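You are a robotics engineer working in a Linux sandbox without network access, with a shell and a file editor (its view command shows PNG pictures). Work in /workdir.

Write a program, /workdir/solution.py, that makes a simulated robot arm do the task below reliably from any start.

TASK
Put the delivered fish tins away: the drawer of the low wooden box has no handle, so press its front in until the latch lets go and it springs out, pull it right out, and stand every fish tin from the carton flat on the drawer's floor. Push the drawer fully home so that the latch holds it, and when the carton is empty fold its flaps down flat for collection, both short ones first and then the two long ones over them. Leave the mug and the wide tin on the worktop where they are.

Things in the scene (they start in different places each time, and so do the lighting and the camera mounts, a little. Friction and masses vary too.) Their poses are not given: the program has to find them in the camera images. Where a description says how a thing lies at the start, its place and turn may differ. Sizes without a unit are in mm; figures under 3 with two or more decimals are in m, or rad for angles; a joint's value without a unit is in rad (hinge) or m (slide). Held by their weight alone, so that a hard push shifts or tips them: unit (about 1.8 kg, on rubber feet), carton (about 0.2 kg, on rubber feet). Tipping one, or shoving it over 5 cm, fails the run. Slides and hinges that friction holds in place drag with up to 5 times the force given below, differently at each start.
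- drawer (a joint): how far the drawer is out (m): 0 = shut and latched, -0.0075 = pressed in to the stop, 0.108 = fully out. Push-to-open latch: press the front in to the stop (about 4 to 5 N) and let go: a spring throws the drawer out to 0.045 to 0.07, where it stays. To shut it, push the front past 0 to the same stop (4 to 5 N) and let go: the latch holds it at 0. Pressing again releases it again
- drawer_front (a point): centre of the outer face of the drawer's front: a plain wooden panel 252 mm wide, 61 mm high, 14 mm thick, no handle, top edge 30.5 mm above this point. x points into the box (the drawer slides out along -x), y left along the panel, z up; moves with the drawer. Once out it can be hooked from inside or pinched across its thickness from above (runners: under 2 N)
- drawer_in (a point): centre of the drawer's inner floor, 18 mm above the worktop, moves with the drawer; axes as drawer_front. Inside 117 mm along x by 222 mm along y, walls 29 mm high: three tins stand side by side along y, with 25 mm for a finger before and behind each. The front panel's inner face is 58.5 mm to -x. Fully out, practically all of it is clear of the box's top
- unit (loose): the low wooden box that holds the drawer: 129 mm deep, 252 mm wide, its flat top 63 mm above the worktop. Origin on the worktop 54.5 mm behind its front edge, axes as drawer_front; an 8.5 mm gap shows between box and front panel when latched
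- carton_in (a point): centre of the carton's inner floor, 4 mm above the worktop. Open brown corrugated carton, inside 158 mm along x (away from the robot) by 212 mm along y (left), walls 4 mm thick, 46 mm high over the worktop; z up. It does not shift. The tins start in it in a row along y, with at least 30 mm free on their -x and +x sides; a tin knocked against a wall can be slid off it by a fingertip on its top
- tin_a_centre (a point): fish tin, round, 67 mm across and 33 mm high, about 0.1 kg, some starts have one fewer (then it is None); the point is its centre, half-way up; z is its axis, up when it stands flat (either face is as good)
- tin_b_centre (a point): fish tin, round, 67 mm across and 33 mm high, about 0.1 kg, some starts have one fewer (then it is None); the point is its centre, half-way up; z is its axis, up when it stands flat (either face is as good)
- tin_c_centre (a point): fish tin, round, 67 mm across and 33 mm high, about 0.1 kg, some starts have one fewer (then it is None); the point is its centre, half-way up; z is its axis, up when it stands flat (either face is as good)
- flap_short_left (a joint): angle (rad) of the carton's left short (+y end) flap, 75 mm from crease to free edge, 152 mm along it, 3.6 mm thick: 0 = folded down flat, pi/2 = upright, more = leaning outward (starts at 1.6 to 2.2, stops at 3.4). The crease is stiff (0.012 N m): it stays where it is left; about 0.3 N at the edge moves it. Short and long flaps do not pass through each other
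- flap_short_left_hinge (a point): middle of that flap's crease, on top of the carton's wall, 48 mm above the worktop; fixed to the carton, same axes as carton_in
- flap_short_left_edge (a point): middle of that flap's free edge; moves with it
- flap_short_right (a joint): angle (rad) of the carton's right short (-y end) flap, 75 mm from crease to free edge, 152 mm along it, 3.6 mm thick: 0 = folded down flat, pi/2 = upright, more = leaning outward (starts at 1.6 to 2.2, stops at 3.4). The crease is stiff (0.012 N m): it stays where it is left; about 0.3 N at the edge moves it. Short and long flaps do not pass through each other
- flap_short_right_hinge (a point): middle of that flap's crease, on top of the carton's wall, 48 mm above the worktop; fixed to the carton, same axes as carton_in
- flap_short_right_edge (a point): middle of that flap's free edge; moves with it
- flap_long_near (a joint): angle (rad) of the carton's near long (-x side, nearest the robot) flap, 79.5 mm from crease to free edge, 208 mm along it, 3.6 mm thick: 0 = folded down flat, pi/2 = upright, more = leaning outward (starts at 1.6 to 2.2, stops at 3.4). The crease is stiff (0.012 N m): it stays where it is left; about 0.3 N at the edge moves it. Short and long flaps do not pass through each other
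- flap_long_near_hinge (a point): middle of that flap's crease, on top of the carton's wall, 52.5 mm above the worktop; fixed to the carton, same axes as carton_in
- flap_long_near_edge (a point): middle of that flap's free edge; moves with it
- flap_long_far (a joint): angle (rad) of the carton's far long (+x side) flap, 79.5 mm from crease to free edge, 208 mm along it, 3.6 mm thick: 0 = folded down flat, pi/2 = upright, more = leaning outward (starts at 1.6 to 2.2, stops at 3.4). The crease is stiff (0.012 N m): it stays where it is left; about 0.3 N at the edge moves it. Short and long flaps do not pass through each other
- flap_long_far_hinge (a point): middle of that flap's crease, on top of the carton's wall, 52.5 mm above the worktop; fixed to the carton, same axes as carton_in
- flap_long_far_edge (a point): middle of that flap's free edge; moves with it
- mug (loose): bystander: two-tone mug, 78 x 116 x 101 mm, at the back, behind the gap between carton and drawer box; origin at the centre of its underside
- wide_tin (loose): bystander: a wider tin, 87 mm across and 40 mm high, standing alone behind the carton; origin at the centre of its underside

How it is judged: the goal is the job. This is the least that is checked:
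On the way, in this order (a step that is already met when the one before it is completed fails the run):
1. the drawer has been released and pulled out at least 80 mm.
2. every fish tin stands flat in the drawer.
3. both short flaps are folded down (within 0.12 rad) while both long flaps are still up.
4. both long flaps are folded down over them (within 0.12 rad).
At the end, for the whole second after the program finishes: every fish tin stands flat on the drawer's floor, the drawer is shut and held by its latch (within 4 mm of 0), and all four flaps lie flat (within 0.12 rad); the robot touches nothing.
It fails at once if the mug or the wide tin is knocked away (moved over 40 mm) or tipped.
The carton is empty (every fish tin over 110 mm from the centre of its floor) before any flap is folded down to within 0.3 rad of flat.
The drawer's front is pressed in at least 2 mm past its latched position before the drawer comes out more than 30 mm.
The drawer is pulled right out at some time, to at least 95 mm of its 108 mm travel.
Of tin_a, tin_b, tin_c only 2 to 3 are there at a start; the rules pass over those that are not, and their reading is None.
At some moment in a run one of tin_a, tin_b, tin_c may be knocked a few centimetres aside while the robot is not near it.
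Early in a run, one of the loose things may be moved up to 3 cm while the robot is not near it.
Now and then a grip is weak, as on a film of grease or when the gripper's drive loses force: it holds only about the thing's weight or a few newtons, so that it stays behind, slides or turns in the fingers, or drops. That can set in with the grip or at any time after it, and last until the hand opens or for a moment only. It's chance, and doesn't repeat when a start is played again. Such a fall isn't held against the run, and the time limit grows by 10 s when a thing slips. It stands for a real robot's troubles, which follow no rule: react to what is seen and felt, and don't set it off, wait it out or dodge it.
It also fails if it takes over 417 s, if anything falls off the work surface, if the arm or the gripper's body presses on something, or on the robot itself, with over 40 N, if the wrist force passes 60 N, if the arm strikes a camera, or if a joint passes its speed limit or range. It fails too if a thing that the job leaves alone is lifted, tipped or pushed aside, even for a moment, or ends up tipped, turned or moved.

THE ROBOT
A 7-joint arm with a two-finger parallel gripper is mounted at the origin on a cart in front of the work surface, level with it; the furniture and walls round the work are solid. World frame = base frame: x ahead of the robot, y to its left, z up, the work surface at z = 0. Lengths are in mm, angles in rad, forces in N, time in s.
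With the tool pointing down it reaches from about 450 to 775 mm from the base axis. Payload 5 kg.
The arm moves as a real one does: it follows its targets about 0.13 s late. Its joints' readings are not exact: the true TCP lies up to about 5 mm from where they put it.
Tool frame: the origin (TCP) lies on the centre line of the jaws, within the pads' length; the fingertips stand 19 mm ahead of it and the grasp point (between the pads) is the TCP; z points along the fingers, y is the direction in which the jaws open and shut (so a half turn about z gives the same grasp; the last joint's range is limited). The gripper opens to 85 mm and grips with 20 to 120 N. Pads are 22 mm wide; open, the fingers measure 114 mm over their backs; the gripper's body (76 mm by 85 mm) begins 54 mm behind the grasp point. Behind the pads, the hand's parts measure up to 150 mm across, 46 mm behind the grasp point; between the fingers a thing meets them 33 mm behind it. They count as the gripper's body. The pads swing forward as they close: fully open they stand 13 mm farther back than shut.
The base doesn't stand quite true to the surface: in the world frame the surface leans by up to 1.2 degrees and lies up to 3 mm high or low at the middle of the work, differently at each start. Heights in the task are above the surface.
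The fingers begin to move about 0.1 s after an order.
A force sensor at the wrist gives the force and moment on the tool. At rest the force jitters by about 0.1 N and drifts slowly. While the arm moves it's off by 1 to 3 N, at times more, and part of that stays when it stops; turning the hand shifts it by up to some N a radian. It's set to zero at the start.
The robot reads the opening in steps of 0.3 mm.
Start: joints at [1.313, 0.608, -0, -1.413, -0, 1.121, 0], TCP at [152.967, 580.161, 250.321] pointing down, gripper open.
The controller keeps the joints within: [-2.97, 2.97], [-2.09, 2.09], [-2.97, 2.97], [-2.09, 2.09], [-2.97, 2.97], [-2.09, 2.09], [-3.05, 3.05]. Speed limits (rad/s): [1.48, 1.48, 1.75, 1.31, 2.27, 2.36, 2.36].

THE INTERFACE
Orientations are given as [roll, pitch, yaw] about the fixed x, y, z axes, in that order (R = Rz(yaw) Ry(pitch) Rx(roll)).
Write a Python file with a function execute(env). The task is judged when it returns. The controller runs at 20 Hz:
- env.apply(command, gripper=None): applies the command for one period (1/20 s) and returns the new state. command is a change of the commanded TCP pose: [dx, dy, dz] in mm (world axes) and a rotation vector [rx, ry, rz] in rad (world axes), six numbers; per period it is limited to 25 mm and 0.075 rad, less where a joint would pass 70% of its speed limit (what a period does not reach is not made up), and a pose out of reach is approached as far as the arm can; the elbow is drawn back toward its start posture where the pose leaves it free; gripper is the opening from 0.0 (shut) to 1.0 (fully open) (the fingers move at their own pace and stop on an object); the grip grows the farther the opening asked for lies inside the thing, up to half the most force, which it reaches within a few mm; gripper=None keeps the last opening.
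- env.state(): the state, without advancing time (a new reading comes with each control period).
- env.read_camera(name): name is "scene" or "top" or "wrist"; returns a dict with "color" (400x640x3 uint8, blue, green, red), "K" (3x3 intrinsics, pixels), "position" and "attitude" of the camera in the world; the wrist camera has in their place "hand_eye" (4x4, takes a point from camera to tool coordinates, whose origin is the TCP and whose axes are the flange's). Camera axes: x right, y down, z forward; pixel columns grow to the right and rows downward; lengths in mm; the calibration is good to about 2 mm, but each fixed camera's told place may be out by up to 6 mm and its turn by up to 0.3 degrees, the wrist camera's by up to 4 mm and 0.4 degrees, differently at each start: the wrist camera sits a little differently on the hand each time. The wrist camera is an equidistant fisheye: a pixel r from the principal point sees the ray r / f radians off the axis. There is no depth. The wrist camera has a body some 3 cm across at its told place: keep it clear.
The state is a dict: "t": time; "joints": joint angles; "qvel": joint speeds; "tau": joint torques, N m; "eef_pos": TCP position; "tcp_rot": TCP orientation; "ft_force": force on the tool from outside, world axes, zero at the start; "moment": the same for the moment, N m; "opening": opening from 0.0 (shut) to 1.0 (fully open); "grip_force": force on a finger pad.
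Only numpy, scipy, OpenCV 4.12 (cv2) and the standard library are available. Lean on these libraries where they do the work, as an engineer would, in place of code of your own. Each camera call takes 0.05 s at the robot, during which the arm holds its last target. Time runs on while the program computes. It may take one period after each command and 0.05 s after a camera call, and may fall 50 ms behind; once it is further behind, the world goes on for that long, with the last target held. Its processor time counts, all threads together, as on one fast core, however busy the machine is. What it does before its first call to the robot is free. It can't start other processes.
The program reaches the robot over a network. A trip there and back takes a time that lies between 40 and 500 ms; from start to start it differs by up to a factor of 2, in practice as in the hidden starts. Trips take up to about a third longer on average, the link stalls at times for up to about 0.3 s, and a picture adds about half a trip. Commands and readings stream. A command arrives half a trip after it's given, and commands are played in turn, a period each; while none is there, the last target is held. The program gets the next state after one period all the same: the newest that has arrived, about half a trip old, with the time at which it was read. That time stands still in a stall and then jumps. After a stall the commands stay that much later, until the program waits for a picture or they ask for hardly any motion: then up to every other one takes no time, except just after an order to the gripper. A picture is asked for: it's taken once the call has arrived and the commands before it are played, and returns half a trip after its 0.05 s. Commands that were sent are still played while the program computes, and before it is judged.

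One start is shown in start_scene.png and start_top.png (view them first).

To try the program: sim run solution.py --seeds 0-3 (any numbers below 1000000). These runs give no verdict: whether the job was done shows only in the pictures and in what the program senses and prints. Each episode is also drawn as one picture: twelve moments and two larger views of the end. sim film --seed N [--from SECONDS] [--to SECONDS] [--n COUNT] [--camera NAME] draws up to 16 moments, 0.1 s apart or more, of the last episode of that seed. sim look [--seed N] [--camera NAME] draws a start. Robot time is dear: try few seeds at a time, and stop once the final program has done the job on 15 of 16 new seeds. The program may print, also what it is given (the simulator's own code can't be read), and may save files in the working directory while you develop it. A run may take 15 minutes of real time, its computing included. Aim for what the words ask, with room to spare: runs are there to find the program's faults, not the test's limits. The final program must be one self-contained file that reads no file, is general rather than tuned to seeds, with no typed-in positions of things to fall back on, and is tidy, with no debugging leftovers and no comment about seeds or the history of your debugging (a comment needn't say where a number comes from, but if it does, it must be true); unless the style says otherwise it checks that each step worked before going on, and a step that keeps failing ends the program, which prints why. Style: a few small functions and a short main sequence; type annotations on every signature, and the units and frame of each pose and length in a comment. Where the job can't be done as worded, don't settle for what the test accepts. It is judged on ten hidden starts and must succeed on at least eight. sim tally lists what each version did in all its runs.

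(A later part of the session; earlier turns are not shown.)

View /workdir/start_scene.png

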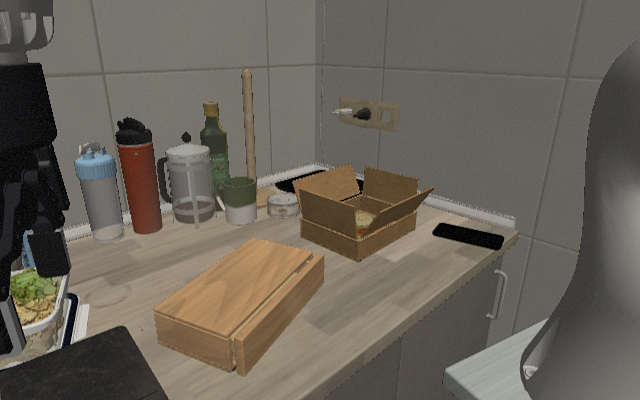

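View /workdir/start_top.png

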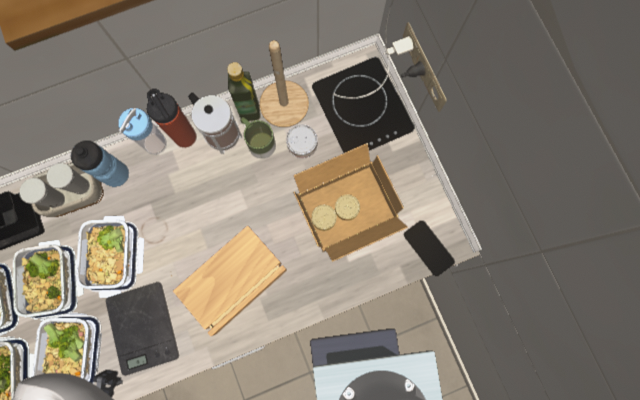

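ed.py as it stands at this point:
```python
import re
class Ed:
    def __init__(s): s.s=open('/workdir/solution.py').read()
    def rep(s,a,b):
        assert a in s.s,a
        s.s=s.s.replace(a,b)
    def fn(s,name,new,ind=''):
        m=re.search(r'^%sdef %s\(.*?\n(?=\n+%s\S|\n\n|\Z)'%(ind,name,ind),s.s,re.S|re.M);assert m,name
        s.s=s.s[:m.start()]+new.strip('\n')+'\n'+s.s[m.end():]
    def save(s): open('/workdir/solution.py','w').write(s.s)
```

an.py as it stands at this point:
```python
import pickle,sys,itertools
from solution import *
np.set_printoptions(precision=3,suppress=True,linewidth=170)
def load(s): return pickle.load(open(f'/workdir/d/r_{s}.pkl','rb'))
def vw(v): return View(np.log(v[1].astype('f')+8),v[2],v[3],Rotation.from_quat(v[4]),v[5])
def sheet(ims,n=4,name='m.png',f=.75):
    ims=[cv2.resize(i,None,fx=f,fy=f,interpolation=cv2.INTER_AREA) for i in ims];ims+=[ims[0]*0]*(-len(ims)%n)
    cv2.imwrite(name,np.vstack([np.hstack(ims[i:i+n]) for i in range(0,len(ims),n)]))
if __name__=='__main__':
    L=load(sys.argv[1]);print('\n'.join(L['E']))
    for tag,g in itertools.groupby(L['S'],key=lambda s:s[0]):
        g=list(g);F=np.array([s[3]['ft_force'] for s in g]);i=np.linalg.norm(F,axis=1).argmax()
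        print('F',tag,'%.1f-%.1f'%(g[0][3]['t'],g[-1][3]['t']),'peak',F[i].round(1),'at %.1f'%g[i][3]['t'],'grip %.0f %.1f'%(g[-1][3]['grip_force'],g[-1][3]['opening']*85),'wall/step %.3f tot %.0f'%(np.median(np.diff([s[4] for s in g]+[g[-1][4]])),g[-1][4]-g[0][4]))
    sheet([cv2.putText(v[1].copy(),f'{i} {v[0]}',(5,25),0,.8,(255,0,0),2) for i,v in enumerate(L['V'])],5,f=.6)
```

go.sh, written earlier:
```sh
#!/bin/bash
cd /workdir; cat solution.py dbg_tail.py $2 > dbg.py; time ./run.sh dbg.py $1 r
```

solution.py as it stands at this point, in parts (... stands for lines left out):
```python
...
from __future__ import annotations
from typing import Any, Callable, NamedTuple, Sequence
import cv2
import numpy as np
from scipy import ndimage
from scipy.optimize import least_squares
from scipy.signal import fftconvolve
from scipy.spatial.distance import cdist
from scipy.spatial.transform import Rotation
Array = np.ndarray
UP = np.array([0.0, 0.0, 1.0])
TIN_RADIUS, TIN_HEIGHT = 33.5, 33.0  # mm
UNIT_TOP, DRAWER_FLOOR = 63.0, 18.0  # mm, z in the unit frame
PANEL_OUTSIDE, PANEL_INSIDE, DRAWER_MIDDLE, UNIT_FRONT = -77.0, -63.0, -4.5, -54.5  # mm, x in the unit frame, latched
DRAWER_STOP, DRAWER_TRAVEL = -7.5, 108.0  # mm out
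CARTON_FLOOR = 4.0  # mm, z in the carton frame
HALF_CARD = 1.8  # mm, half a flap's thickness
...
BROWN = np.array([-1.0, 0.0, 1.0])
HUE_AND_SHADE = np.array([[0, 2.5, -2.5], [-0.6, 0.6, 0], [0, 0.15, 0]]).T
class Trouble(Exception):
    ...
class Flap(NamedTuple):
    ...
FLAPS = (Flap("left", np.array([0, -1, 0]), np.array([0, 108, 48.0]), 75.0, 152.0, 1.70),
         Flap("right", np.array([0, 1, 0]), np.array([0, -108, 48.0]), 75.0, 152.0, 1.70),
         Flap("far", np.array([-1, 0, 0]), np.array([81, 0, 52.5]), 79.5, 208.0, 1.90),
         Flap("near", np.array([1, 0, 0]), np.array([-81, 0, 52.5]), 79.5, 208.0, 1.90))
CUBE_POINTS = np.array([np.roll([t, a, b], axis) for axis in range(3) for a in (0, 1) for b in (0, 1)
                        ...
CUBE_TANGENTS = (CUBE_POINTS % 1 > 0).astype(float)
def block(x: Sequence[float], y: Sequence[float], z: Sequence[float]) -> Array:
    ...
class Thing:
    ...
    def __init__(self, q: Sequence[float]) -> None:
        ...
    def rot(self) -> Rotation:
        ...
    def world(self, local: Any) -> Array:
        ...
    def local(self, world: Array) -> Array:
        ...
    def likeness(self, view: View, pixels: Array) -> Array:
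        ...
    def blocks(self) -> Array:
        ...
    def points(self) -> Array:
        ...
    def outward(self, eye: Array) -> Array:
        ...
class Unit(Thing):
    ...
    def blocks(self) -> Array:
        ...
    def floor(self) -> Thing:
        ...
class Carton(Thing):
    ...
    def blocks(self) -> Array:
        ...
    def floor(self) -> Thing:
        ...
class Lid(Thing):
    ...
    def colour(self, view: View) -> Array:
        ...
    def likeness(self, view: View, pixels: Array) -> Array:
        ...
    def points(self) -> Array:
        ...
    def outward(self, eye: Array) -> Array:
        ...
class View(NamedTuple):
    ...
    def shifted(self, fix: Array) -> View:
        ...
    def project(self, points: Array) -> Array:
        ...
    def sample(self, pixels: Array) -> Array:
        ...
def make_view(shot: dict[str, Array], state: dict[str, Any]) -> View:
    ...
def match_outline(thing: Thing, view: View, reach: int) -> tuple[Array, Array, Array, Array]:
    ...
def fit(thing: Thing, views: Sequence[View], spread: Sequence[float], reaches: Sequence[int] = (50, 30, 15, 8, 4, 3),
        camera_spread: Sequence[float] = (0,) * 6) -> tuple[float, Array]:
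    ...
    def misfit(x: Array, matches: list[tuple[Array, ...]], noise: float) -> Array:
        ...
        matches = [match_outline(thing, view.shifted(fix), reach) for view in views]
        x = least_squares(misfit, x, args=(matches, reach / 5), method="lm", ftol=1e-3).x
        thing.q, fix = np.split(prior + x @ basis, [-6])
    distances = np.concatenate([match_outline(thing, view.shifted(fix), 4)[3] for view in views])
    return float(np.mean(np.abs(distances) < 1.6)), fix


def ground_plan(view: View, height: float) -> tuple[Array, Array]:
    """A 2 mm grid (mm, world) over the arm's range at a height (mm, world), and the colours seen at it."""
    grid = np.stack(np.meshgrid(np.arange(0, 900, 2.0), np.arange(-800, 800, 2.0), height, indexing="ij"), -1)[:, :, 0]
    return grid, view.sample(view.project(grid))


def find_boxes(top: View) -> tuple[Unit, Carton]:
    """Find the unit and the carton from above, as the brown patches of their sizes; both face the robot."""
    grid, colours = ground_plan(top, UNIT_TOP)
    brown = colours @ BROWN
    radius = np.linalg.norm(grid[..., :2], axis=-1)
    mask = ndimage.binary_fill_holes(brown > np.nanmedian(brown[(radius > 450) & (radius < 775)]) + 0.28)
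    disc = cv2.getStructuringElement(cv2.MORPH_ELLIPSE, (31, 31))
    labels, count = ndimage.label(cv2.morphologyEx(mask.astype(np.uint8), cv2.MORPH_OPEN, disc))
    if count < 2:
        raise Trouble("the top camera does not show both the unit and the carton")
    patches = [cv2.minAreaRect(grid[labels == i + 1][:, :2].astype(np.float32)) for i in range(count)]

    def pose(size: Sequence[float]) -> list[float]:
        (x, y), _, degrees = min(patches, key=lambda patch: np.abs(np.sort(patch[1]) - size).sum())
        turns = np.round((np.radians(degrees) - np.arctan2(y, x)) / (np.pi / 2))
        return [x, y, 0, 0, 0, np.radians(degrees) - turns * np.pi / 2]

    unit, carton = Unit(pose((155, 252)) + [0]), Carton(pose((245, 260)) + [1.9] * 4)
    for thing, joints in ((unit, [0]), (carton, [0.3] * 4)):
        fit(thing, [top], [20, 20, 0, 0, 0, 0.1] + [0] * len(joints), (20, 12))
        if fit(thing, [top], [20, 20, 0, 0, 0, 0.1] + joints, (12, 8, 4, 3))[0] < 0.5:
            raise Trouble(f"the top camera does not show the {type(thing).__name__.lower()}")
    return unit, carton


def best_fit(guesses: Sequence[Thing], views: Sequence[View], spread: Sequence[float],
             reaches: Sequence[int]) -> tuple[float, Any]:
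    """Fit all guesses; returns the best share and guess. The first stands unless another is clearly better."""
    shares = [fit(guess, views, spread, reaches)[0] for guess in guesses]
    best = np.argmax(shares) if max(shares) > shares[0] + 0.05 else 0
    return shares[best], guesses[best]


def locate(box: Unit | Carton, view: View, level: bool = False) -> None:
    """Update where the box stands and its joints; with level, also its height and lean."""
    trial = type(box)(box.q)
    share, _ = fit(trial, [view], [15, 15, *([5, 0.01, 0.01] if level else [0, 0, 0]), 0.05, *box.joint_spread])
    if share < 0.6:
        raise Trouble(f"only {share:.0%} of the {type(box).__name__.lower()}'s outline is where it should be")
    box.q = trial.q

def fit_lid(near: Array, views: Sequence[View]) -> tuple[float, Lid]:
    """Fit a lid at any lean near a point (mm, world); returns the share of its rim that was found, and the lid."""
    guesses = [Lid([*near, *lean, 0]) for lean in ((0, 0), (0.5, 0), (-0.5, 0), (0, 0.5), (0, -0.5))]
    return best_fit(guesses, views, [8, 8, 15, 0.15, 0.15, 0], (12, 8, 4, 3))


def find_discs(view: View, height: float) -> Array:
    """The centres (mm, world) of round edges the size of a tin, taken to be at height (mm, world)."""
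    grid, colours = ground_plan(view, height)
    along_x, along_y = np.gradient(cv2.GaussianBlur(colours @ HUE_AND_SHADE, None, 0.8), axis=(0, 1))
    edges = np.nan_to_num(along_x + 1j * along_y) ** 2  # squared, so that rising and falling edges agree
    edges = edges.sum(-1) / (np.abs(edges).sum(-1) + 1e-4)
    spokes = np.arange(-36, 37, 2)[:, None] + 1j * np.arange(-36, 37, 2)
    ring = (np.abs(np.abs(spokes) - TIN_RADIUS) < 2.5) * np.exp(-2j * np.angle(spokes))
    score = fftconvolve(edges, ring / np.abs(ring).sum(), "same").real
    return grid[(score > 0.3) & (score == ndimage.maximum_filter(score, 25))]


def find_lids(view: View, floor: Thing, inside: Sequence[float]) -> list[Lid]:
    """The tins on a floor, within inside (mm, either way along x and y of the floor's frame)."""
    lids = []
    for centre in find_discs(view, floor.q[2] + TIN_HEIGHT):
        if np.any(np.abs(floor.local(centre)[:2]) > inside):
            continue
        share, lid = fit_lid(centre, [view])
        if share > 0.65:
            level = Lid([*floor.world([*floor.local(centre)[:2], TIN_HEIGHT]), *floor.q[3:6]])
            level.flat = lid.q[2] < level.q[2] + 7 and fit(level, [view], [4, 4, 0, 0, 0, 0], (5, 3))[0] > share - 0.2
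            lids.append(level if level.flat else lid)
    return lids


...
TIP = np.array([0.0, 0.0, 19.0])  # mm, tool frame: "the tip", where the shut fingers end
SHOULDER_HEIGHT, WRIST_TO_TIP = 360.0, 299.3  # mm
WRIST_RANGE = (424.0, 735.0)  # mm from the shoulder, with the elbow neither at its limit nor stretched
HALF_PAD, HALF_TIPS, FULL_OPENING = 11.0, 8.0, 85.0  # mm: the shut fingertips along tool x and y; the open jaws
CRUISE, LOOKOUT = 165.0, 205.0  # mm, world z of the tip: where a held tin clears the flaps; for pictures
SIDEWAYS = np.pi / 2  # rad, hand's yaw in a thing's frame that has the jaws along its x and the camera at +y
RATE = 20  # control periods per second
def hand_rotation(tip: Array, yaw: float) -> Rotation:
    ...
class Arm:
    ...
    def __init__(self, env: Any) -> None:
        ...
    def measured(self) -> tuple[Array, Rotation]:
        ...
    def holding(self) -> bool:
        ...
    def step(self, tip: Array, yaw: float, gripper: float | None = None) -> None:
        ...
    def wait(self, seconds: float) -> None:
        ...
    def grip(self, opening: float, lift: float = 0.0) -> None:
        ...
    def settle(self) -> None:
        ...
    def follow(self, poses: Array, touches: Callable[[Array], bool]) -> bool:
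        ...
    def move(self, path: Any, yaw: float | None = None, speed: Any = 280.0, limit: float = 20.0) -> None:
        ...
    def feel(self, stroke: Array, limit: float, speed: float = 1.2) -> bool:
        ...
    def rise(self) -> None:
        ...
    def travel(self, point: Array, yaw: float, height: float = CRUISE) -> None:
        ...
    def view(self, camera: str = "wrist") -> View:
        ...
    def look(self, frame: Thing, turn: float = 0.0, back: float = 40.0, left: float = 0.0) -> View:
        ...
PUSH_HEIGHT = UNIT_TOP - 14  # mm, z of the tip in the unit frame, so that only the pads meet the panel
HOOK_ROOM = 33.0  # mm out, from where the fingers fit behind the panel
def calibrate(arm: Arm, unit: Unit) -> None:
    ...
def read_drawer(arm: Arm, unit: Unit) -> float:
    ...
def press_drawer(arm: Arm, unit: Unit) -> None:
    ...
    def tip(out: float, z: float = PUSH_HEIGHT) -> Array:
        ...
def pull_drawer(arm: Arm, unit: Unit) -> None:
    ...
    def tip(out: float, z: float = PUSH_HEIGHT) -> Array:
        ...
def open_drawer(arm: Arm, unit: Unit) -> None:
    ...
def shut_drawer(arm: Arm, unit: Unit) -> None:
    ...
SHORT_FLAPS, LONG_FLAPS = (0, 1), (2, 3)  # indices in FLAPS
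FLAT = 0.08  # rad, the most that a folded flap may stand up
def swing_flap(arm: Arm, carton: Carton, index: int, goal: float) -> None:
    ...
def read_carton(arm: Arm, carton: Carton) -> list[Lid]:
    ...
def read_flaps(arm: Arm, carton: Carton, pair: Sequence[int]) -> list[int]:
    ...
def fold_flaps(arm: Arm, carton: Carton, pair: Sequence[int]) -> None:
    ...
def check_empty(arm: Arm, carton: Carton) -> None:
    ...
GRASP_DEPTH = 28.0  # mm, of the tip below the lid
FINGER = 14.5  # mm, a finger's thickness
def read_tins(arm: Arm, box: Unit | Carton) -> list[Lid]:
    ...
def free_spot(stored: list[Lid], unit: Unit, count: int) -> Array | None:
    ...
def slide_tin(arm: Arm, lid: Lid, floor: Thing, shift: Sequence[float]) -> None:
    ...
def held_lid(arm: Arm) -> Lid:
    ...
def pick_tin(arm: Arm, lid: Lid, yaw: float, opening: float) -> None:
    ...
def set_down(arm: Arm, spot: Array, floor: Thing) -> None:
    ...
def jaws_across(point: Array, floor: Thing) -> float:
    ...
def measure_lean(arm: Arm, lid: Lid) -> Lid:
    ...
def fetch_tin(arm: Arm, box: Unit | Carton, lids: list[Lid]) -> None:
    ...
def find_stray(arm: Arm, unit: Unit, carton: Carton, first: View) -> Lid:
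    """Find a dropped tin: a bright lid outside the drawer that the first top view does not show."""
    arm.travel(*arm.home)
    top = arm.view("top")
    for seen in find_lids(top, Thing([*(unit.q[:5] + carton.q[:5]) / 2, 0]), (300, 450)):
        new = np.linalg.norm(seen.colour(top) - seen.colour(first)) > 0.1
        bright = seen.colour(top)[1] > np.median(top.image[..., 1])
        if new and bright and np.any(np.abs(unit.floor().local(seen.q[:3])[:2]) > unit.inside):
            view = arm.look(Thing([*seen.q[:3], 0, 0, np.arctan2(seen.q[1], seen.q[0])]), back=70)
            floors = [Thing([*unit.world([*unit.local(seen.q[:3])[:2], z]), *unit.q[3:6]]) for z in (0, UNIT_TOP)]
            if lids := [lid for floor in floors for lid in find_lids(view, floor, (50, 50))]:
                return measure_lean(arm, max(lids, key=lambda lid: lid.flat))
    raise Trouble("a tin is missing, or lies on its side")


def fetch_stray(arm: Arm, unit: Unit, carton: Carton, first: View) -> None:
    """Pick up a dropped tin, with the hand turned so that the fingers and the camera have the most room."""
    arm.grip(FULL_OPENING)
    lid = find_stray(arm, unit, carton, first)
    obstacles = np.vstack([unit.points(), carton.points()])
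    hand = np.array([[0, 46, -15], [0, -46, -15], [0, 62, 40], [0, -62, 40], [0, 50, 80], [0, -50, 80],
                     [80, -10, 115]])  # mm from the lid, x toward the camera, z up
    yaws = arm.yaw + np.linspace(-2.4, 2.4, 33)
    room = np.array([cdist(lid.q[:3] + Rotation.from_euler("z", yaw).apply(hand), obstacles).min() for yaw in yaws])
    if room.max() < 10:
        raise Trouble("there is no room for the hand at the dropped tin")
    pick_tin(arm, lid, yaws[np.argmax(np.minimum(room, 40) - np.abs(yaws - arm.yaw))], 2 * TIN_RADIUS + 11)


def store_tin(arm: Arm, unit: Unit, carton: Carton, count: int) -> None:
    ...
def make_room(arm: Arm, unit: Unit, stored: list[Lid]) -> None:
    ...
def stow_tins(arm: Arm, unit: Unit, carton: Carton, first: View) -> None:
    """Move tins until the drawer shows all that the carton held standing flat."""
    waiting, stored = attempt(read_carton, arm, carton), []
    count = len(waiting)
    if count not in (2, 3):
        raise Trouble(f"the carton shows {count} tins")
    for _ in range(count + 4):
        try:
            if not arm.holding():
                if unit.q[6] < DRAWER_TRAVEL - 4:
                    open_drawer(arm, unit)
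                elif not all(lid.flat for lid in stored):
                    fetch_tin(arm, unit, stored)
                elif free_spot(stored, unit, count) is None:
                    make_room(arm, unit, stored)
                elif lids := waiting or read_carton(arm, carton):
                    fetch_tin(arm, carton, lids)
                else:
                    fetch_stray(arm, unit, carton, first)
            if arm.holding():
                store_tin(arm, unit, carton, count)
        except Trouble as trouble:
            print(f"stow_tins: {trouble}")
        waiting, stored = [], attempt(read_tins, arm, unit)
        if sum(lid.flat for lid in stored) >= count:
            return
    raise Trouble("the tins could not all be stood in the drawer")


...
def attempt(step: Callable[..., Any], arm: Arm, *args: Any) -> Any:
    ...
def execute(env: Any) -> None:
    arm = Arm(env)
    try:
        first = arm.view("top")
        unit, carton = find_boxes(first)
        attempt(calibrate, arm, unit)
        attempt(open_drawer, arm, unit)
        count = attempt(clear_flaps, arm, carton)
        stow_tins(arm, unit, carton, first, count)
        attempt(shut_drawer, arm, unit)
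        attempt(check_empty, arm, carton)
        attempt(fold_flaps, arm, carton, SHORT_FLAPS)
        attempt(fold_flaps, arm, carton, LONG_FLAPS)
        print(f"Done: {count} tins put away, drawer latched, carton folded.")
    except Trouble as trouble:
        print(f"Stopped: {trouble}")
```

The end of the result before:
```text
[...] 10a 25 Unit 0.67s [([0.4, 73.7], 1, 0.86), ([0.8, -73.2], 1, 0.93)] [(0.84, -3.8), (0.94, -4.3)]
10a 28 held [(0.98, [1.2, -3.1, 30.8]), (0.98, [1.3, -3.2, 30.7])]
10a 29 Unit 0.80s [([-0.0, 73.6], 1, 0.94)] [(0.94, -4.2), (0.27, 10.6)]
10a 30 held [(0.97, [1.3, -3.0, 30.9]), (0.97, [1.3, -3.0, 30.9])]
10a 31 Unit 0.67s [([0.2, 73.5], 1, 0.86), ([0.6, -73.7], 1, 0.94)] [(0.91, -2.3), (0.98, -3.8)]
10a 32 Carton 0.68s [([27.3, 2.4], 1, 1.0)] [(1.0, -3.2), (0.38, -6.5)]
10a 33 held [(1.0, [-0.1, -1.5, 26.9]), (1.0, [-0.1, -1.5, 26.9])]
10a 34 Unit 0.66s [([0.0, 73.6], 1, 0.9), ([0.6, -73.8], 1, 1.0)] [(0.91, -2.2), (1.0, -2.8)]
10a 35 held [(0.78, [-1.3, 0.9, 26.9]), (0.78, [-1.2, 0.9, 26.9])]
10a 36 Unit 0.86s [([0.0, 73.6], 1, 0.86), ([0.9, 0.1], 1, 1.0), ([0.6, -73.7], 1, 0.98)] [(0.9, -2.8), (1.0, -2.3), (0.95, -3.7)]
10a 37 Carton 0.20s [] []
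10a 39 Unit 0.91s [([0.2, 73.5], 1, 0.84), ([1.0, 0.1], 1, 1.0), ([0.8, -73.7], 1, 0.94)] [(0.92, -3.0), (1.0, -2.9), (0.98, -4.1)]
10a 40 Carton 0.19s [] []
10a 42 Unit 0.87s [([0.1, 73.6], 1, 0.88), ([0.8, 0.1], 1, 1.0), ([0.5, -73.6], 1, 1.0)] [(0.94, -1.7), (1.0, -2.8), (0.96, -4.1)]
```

```bash
cd /workdir; export OMP_NUM_THREADS=1; python3 - <<'E'
from ed import Ed
e=Ed()
e.fn('ground_plan','''
def ground_plan(view: View, frame: Thing, half: Sequence[float], height: float) -> tuple[Array, Array]:
    """A 2 mm grid (mm, world) out to half (mm, x and y) at height (mm) in a frame, and the colours seen at it."""
    axes = np.meshgrid(np.arange(-half[0], half[0], 2.0), np.arange(-half[1], half[1], 2.0), height, indexing="ij")
    grid = frame.q[:3] + np.concatenate(axes, axis=-1) @ frame.rot.as_matrix().T
    return grid, view.sample(view.project(grid))
''')
e.rep("ground_plan(top, UNIT_TOP)","ground_plan(top, AHEAD, AHEAD_HALF, UNIT_TOP)")
e.rep("def ground_plan(","AHEAD, AHEAD_HALF = Thing([450, 0, 0, 0, 0, 0]), (450, 800)  # mm, world: all that the arm can reach ahead of it\n\n\ndef ground_plan(")
e.rep('''def find_discs(view: View, height: float) -> Array:
    """The centres (mm, world) of round edges the size of a tin, taken to be at height (mm, world)."""
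    grid, colours = ground_plan(view, height)''','''def find_discs(view: View, floor: Thing, inside: Sequence[float]) -> Array:
    """The centres (mm, world) of round edges that could be lids of tins on a floor; inside is as in find_lids."""
    grid, colours = ground_plan(view, floor, np.add(inside, TIN_RADIUS), TIN_HEIGHT)''')
e.rep("find_discs(view, floor.q[2] + TIN_HEIGHT)","find_discs(view, floor, inside)")
e.rep("level.q[2] + 7","level.q[2] + 5")
e.rep("find_lids(top, Thing([*(unit.q[:5] + carton.q[:5]) / 2, 0]), (300, 450))","find_lids(top, Thing([*(unit.q[:5] + carton.q[:5]) / 2, 0]), (250, 400))")
e.fn('best_fit','''
def best_fit(guesses: Sequence[Thing], views: Sequence[View], spread: Sequence[float],
             reaches: Sequence[int]) -> tuple[float, Any]:
    """Fit the guesses in turn; returns the best share and guess. An earlier one stands unless clearly beaten."""
    best = -1.0, None
    for guess in guesses:
        if best[0] < 0.94 and (share := fit(guess, views, spread, reaches)[0]) > best[0] + 0.05:
            best = share, guess
    return best
''')
e.rep("        count = attempt(clear_flaps, arm, carton)\n","");e.rep("carton, first, count)","carton, first)")
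e.rep('f"Done: {count} tins','"Done: tins')
e.save()
E
cat > drop_tail.py <<'E'

_fr=[0.55,0.97,0.3,0.8];_arm={}
_store=store_tin
def store_tin(arm,unit,carton,count):
    a=carton.q[:2];b=unit.floor().world([-45,0,0])[:2]
    if _fr and np.linalg.norm(arm.tip[:2]-a)<100: _arm.update(a=a,b=b,f=_fr.pop(0))
    return _store(arm,unit,carton,count)
_s2=Arm.step
def _step2(s,tip,yaw,g=None):
    if s.state['t']>172: raise SystemExit
    if _arm:
        a,b=_arm['a'],_arm['b']
        if 'n' in _arm:
            _arm['n']-=1
            if not _arm['n']: g=58/85;_arm.clear()
        elif (tip[:2]-a)@(b-a)/((b-a)@(b-a))>_arm['f']: g=67/85;_arm['n']=6;_say('DROP',_arm['f'])
    _s2(s,tip,yaw,g)
Arm.step=_step2
def shut_drawer(*a): raise SystemExit
E
./go.sh 10; python3 an.py 10 | grep "feel\|slide\|TROUB\|set_down.*peak"| cut -c1-150;  ./go.sh 3 drop_tail.py; python3 an.py 3 | grep "feel\|> [fsp]\|TROUB\|DROP"
```

View /workdir/m.png

```text
seed 10: ran (154.27 s, 1.76 s of it while the program computed)
  peaks (forces smoothed over 0.04 s; joint_speed as a share of its limit): {'wrist_N': 15.26, 'joint_speed': 0.66}
  printed:
    Done: tins put away, drawer latched, carton folded.
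    KEY 100647706 wall 452
seed 10 drawn, picture: /workdir/pics/film_26_10.png
1 run
13.4   feel True 2.72 [423.512 308.328  70.809]
22.0   feel True 2.49 [373.07  275.904  56.794]
31.9   feel True 2.66 [305.619 232.048  56.953]
52.2   feel True 0.27 [305.703 320.404  33.364]
75.5   feel True 1.64 [386.217 198.046  31.916]
81.9 > slide_tin
88.1   feel True 2.32 [602.404 -10.756  40.043]
107.8   feel True 0.74 [345.846 259.124  32.037]
122.7   feel True 2.91 [373.156 275.934  56.694]
F set_down 45.8-48.0 peak [ 1.3 -0.5 -1.6] at 47.0 grip 66 63.9 wall/step 0.127 tot 6
F set_down 48.9-53.3 peak [ 0.6 -0.9  2.9] at 52.0 grip 0 73.9 wall/step 0.120 tot 12
F set_down 68.0-70.2 peak [-1.4 -0.4 -1.5] at 69.3 grip 66 63.9 wall/step 0.165 tot 7
F set_down 71.1-76.6 peak [ 0.  -1.3  2.5] at 75.2 grip 0 73.9 wall/step 0.151 tot 17
F slide_tin 82.3-89.8 peak [-2.2  0.4 11. ] at 87.9 grip 2 -0.0 wall/step 0.143 tot 21
F set_down 101.0-103.2 peak [-0.6  0.8 -1.6] at 101.7 grip 66 64.4 wall/step 0.121 tot 6
F set_down 104.1-108.9 peak [ 2.  -1.1  4.5] at 107.6 grip 0 73.9 wall/step 0.133 tot 14
seed 3: ran (153.51 s, 4.03 s of it while the program computed)
  peaks (forces smoothed over 0.04 s; joint_speed as a share of its limit): {'wrist_N': 31.98, 'joint_speed': 0.58}
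  printed:
    stow_tins: the tin is not in the hand
    stow_tins: the tin is not in the hand
    stow_tins: the tin is not in the hand
    stow_tins: the hand met something at [523.  87.  36.]
    stow_tins: the hand met something at [531.  87.  36.]
    stow_tins: the hand met something at [540.  86.  36.]
    stow_tins: the tin is not in the hand
    Stopped: the tins could not all be stood in the drawer
    KEY 92846957 wall 608
seed 3 drawn, picture: /workdir/pics/film_27_3.png
1 run
16.9   feel True 6.90 [518.231 405.619  64.666]
19.2 > press_drawer
25.4   feel True 2.06 [470.744 369.351  49.133]
28.9 > pull_drawer
35.7   feel True 2.56 [407.599 320.886  47.309]
38.3 > stow_tins
40.8 > pick_tin
48.4 DROP 0.55
50.1 > set_down
53.4 TROUBLE held_lid the tin is not in the hand
53.4 TROUBLE set_down the tin is not in the hand
58.6 > pick_tin
67.0 DROP 0.97
68.3 > set_down
71.8 TROUBLE held_lid the tin is not in the hand
71.8 TROUBLE set_down the tin is not in the hand
77.4 > pick_tin
83.9 DROP 0.3
87.1 > set_down
90.7 TROUBLE held_lid the tin is not in the hand
90.7 TROUBLE set_down the tin is not in the hand
96.2 > slide_tin
102.6   feel True 2.89 [522.557  87.043  35.956]
103.9 TROUBLE slide_tin the hand met something at [523.  87.  36.]
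109.2 > slide_tin
115.7   feel True 2.90 [530.317  86.619  36.113]
117.1 TROUBLE slide_tin the hand met something at [531.  87.  36.]
122.5 > slide_tin
128.8   feel True 2.83 [539.75   86.307  36.369]
130.2 TROUBLE slide_tin the hand met something at [540.  86.  36.]
135.6 > pick_tin
143.5 DROP 0.8
145.1 > set_down
148.9 TROUBLE held_lid the tin is not in the hand
148.9 TROUBLE set_down the tin is not in the hand
151.8 TROUBLE stow_tins the tins could not all be stood in the drawer

real	7m48.150s
user	0m0.127s
sys	0m0.020s

real	10m27.378s
user	0m0.106s
sys	0m0.033s
```

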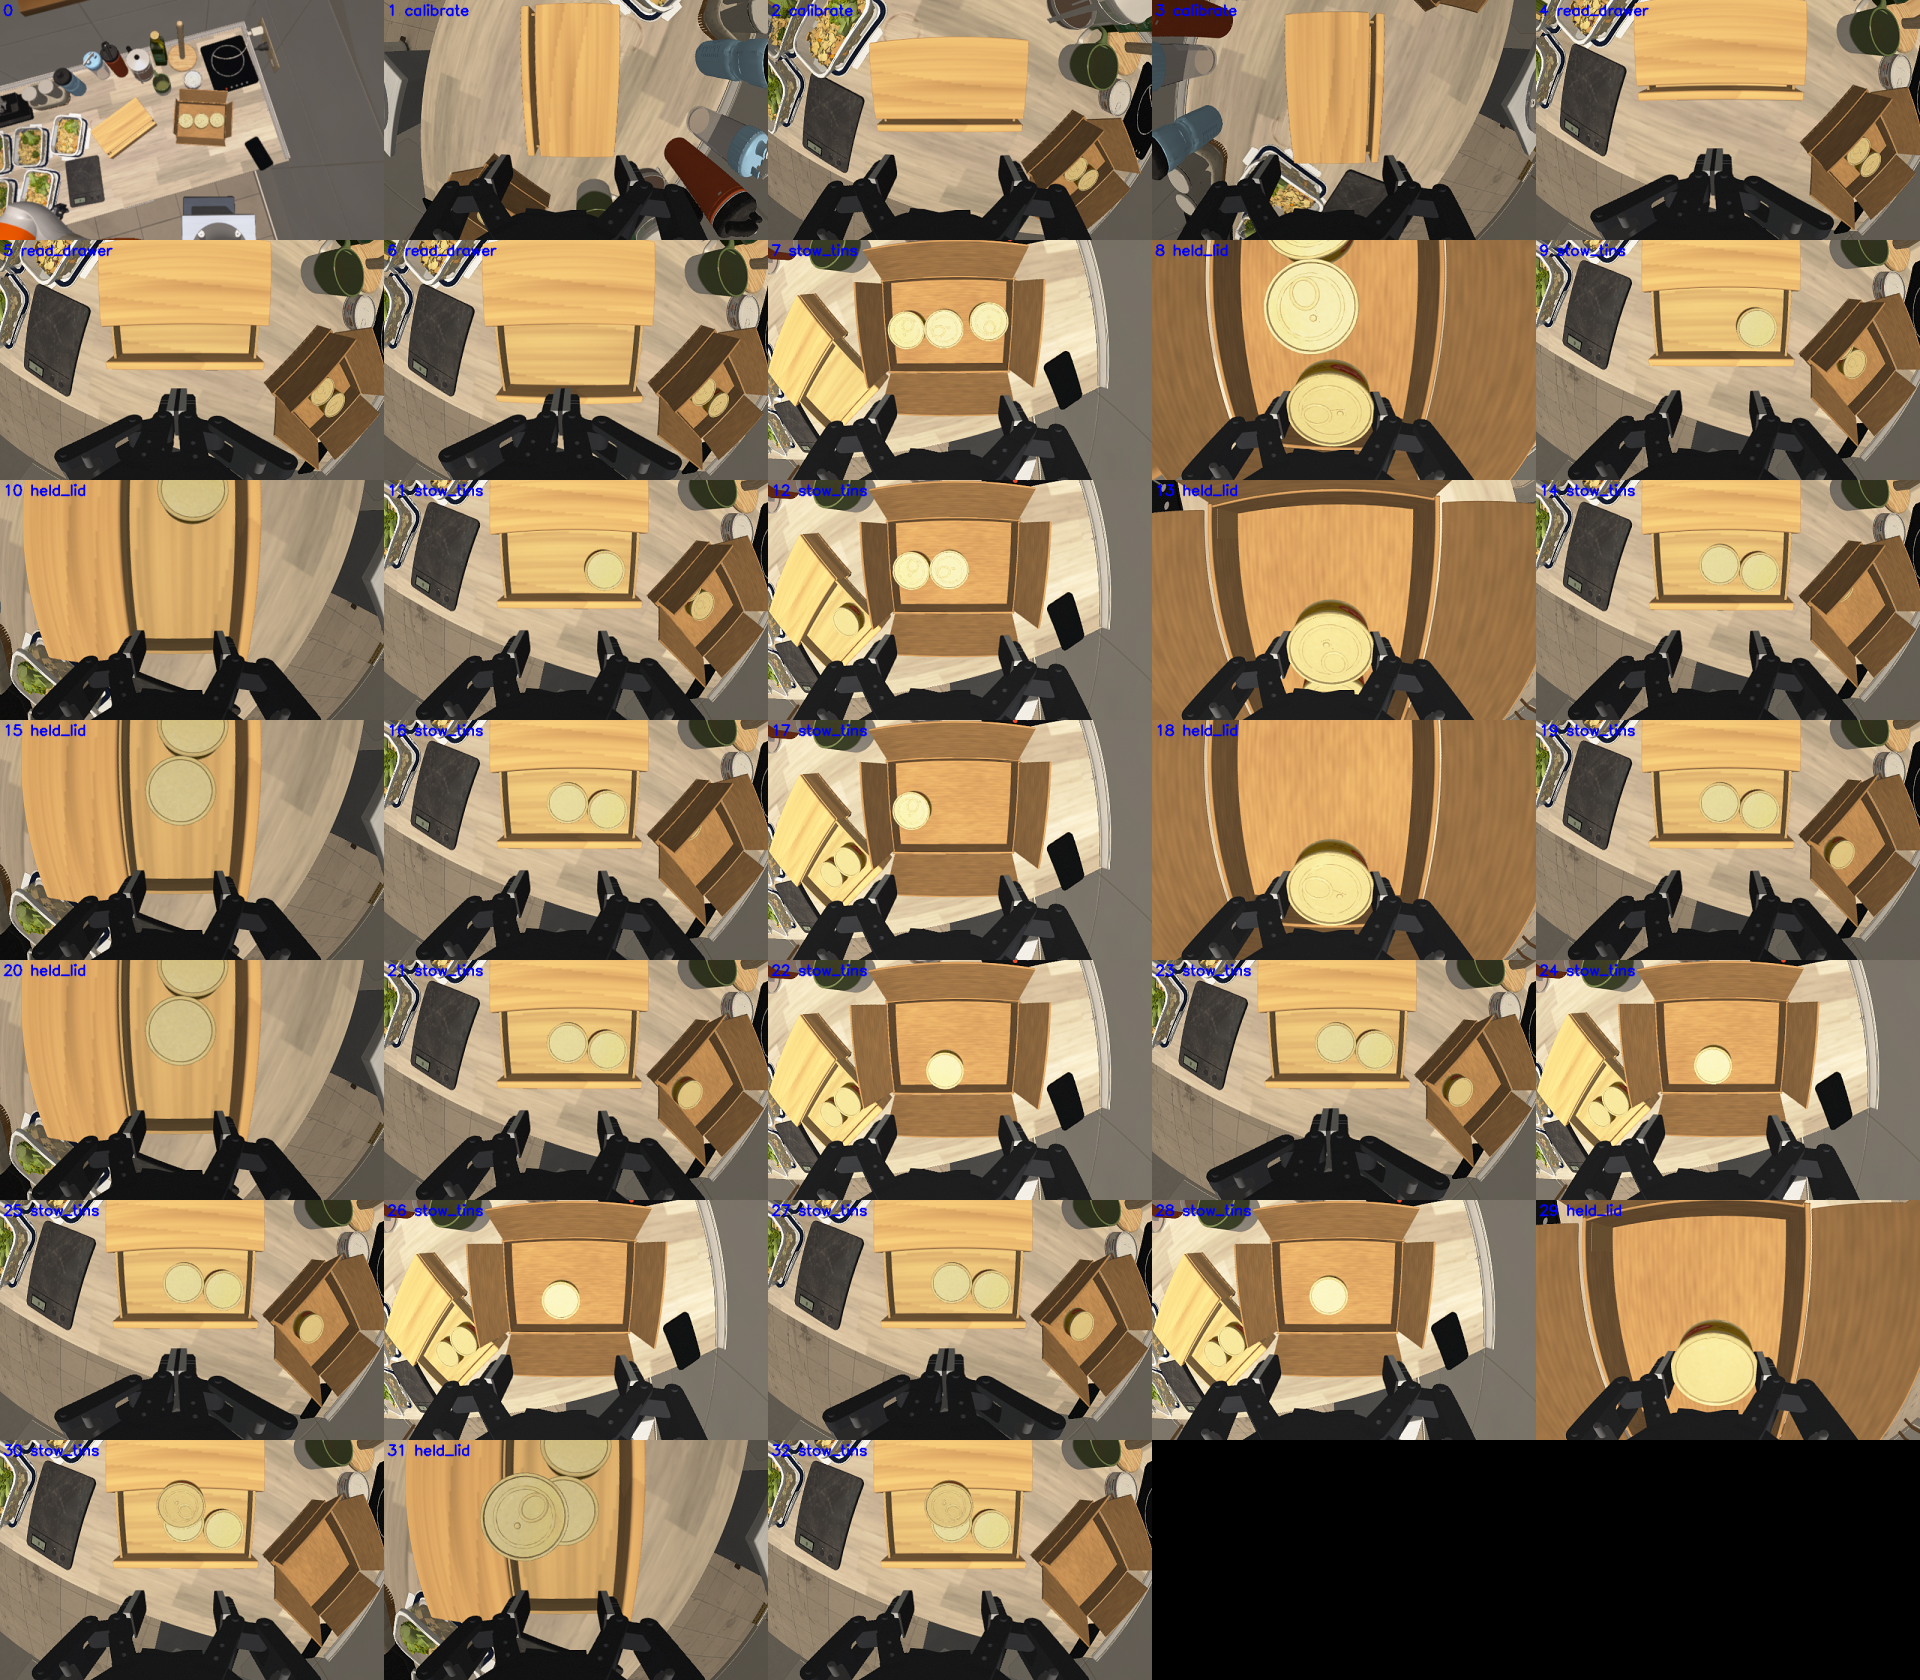

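```bash
cd /workdir; export OMP_NUM_THREADS=1; cp d/r_3.pkl d/r_3a.pkl; cat > t9.py <<'E'
from an import *
for sd,a,b in (('3a',101.9,104),(10,87.4,90.2)):
  L=load(sd)
  for s in [s for s in L['S'] if a<s[3]['t']<b][::2]: print('%.2f'%s[3]['t'],s[1].round(2),(s[3]['eef_pos']-[0,0,19]).round(2),s[3]['ft_force'].round(1))
L=load('3a');u=Unit([f[3] for f in L['F'] if f[0]=='Unit'][-1]);fl=u.floor();v=vw(L['V'][32])
print([round(f[4],2) for f in load(10)['F'] if f[0]=='Unit' and f[1]>6])
for c in find_discs(v,fl,u.inside): a,l=fit_lid(c,[v]);print(fl.local(c),a,fl.local(l.q[:3]),l.q[3:])
E
python3 t9.py
```

```text
101.91 [522.54  87.06  35.55] [522.55  87.04  36.02] [ 0.1 -0.5  0.8]
102.01 [522.54  87.06  35.45] [522.56  87.04  35.96] [-0.7 -0.7  3.1]
102.11 [522.56  87.04  35.96] [522.57  87.05  35.91] [-1.4 -0.6  5.7]
102.21 [522.56  87.04  35.96] [522.58  87.04  35.86] [-2.3 -0.7  8.7]
102.31 [522.56  87.04  35.96] [522.59  87.05  35.82] [-2.9 -0.8 11.6]
102.41 [522.56  87.04  35.96] [522.58  87.05  35.8 ] [-3.5 -1.  13.1]
102.50 [522.56  87.04  35.96] [522.55  87.04  35.93] [-1.5 -0.5  4.7]
102.61 [522.56  87.04  35.94] [522.54  87.03  35.98] [-0.9 -0.3  2.6]
102.71 [522.56  87.04  35.87] [522.53  87.04  35.98] [-1.  -0.3  2.1]
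102.81 [523.09  87.01  35.8 ] [522.53  87.04  35.99] [-1.  -0.4  2.1]
102.91 [524.34  86.92  35.74] [522.53  87.03  35.99] [-0.8 -0.3  2.2]
103.01 [526.3   86.79  35.74] [522.54  87.04  35.99] [-0.9 -0.5  2.3]
103.11 [528.79  86.62  35.8 ] [522.55  87.04  35.96] [-1.2 -0.4  3.4]
103.21 [531.28  86.46  35.86] [522.67  87.02  35.9 ] [-4.8 -0.   7.6]
103.31 [533.78  86.29  35.92] [523.02  87.01  35.85] [-14.4   0.8  18.9]
103.41 [522.99  87.01  35.85] [524.12  86.96  35.85] [-14.9   0.3  21.3]
103.51 [522.99  87.01  35.85] [526.42  86.81  35.9 ] [-15.3   0.4  21.4]
103.61 [522.99  87.01  35.85] [528.83  86.66  35.96] [-16.2   0.4  22.5]
103.71 [522.99  87.01  35.85] [531.04  86.5   36.02] [-12.7   0.4  20.3]
103.81 [522.99  87.01  35.85] [528.18  86.72  36.06] [ 1.3 -0.9  2.3]
103.91 [522.99  87.01  35.85] [524.39  86.97  35.99] [ 1.4 -0.1  1.8]
87.41 [602.4  -10.76  39.76] [602.39 -10.77  40.14] [0.4 0.4 0.5]
87.51 [602.4  -10.76  39.66] [602.4  -10.76  40.07] [0.2 0.2 2.5]
87.61 [602.4  -10.76  40.04] [602.41 -10.76  40.02] [-0.5  0.2  5.1]
87.71 [602.4  -10.76  40.04] [602.42 -10.76  39.98] [-1.3  0.3  7.3]
87.81 [602.4  -10.76  40.04] [602.43 -10.76  39.95] [-2.   0.3  9.7]
87.91 [602.4  -10.76  40.04] [602.41 -10.76  39.99] [-1.7  0.4  7.4]
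88.01 [602.4  -10.76  40.04] [602.38 -10.76  40.06] [-0.7 -0.   3.1]
88.11 [602.4  -10.76  40.04] [602.38 -10.76  40.08] [-0.2 -0.1  2.4]
88.21 [602.4  -10.76  40.  ] [602.38 -10.76  40.08] [-0.4  0.1  2.5]
88.31 [602.23 -10.71  39.92] [602.38 -10.77  40.08] [-0.2 -0.1  2.2]
88.41 [601.37 -10.49  39.84] [602.39 -10.77  40.08] [-0.1 -0.1  2.2]
88.51 [599.81 -10.08  39.79] [602.39 -10.77  40.07] [-0.1 -0.   2.7]
88.61 [597.56  -9.5   39.8 ] [602.39 -10.76  40.05] [ 0.2 -0.1  3.6]
88.71 [595.14  -8.87  39.82] [602.14 -10.7   40.05] [ 2.2 -1.1  4.9]
88.81 [592.73  -8.24  39.85] [601.31 -10.44  40.07] [ 3.6 -1.2  4.5]
88.91 [590.31  -7.61  39.87] [599.6   -9.99  40.06] [ 3.5 -0.7  4.2]
89.01 [587.89  -6.99  39.9 ] [597.41  -9.42  40.07] [ 3.6 -0.4  4.6]
89.11 [585.47  -6.36  39.93] [595.05  -8.81  40.11] [ 3.5 -0.3  4.9]
89.21 [583.05  -5.73  39.95] [592.64  -8.18  40.13] [ 3.8 -0.7  4.7]
89.31 [580.63  -5.1   39.98] [590.23  -7.54  40.17] [ 3.5 -0.4  4.5]
89.41 [578.21  -4.47  40.01] [587.81  -6.93  40.18] [ 3.3 -0.8  4.6]
89.51 [576.04  -3.91  40.03] [585.38  -6.3   40.2 ] [ 3.3 -0.7  4.9]
89.61 [574.56  -3.53  40.05] [582.98  -5.67  40.23] [ 3.4 -1.1  5.4]
89.71 [573.78  -3.32  40.06] [580.56  -5.04  40.26] [ 3.5 -1.2  5.2]
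89.81 [573.64  -3.29  42.06] [578.22  -4.43  40.29] [ 3.7 -0.4  4.9]
89.91 [573.64  -3.29  52.06] [576.28  -3.93  40.31] [ 3.6 -0.6  4.7]
90.01 [573.64  -3.29  70.06] [575.04  -3.58  40.35] [ 3.6 -0.6  5.3]
90.11 [573.64  -3.29  96.06] [574.02  -3.4   40.7 ] [ 0.2  0.1 -1.7]
[1.0, 1.0, 0.97, 1.0, 0.97, 1.0, 0.65, 0.62, 0.95, 0.95, 0.96, 0.96, 0.43, 0.34]
[-12.  -66.5  33. ] 0.9555555555555556 [-11.58  -67.171  19.813] [-0.637 -0.019  0.   ]
[ 4.  67.5 33. ] 0.3333333333333333 [-8.672 68.824 21.17 ] [0.419 0.028 0.   ]
[30.   3.5 33. ] 0.7555555555555555 [29.714  3.489 69.787] [ 0.08  -0.169  0.   ]
```

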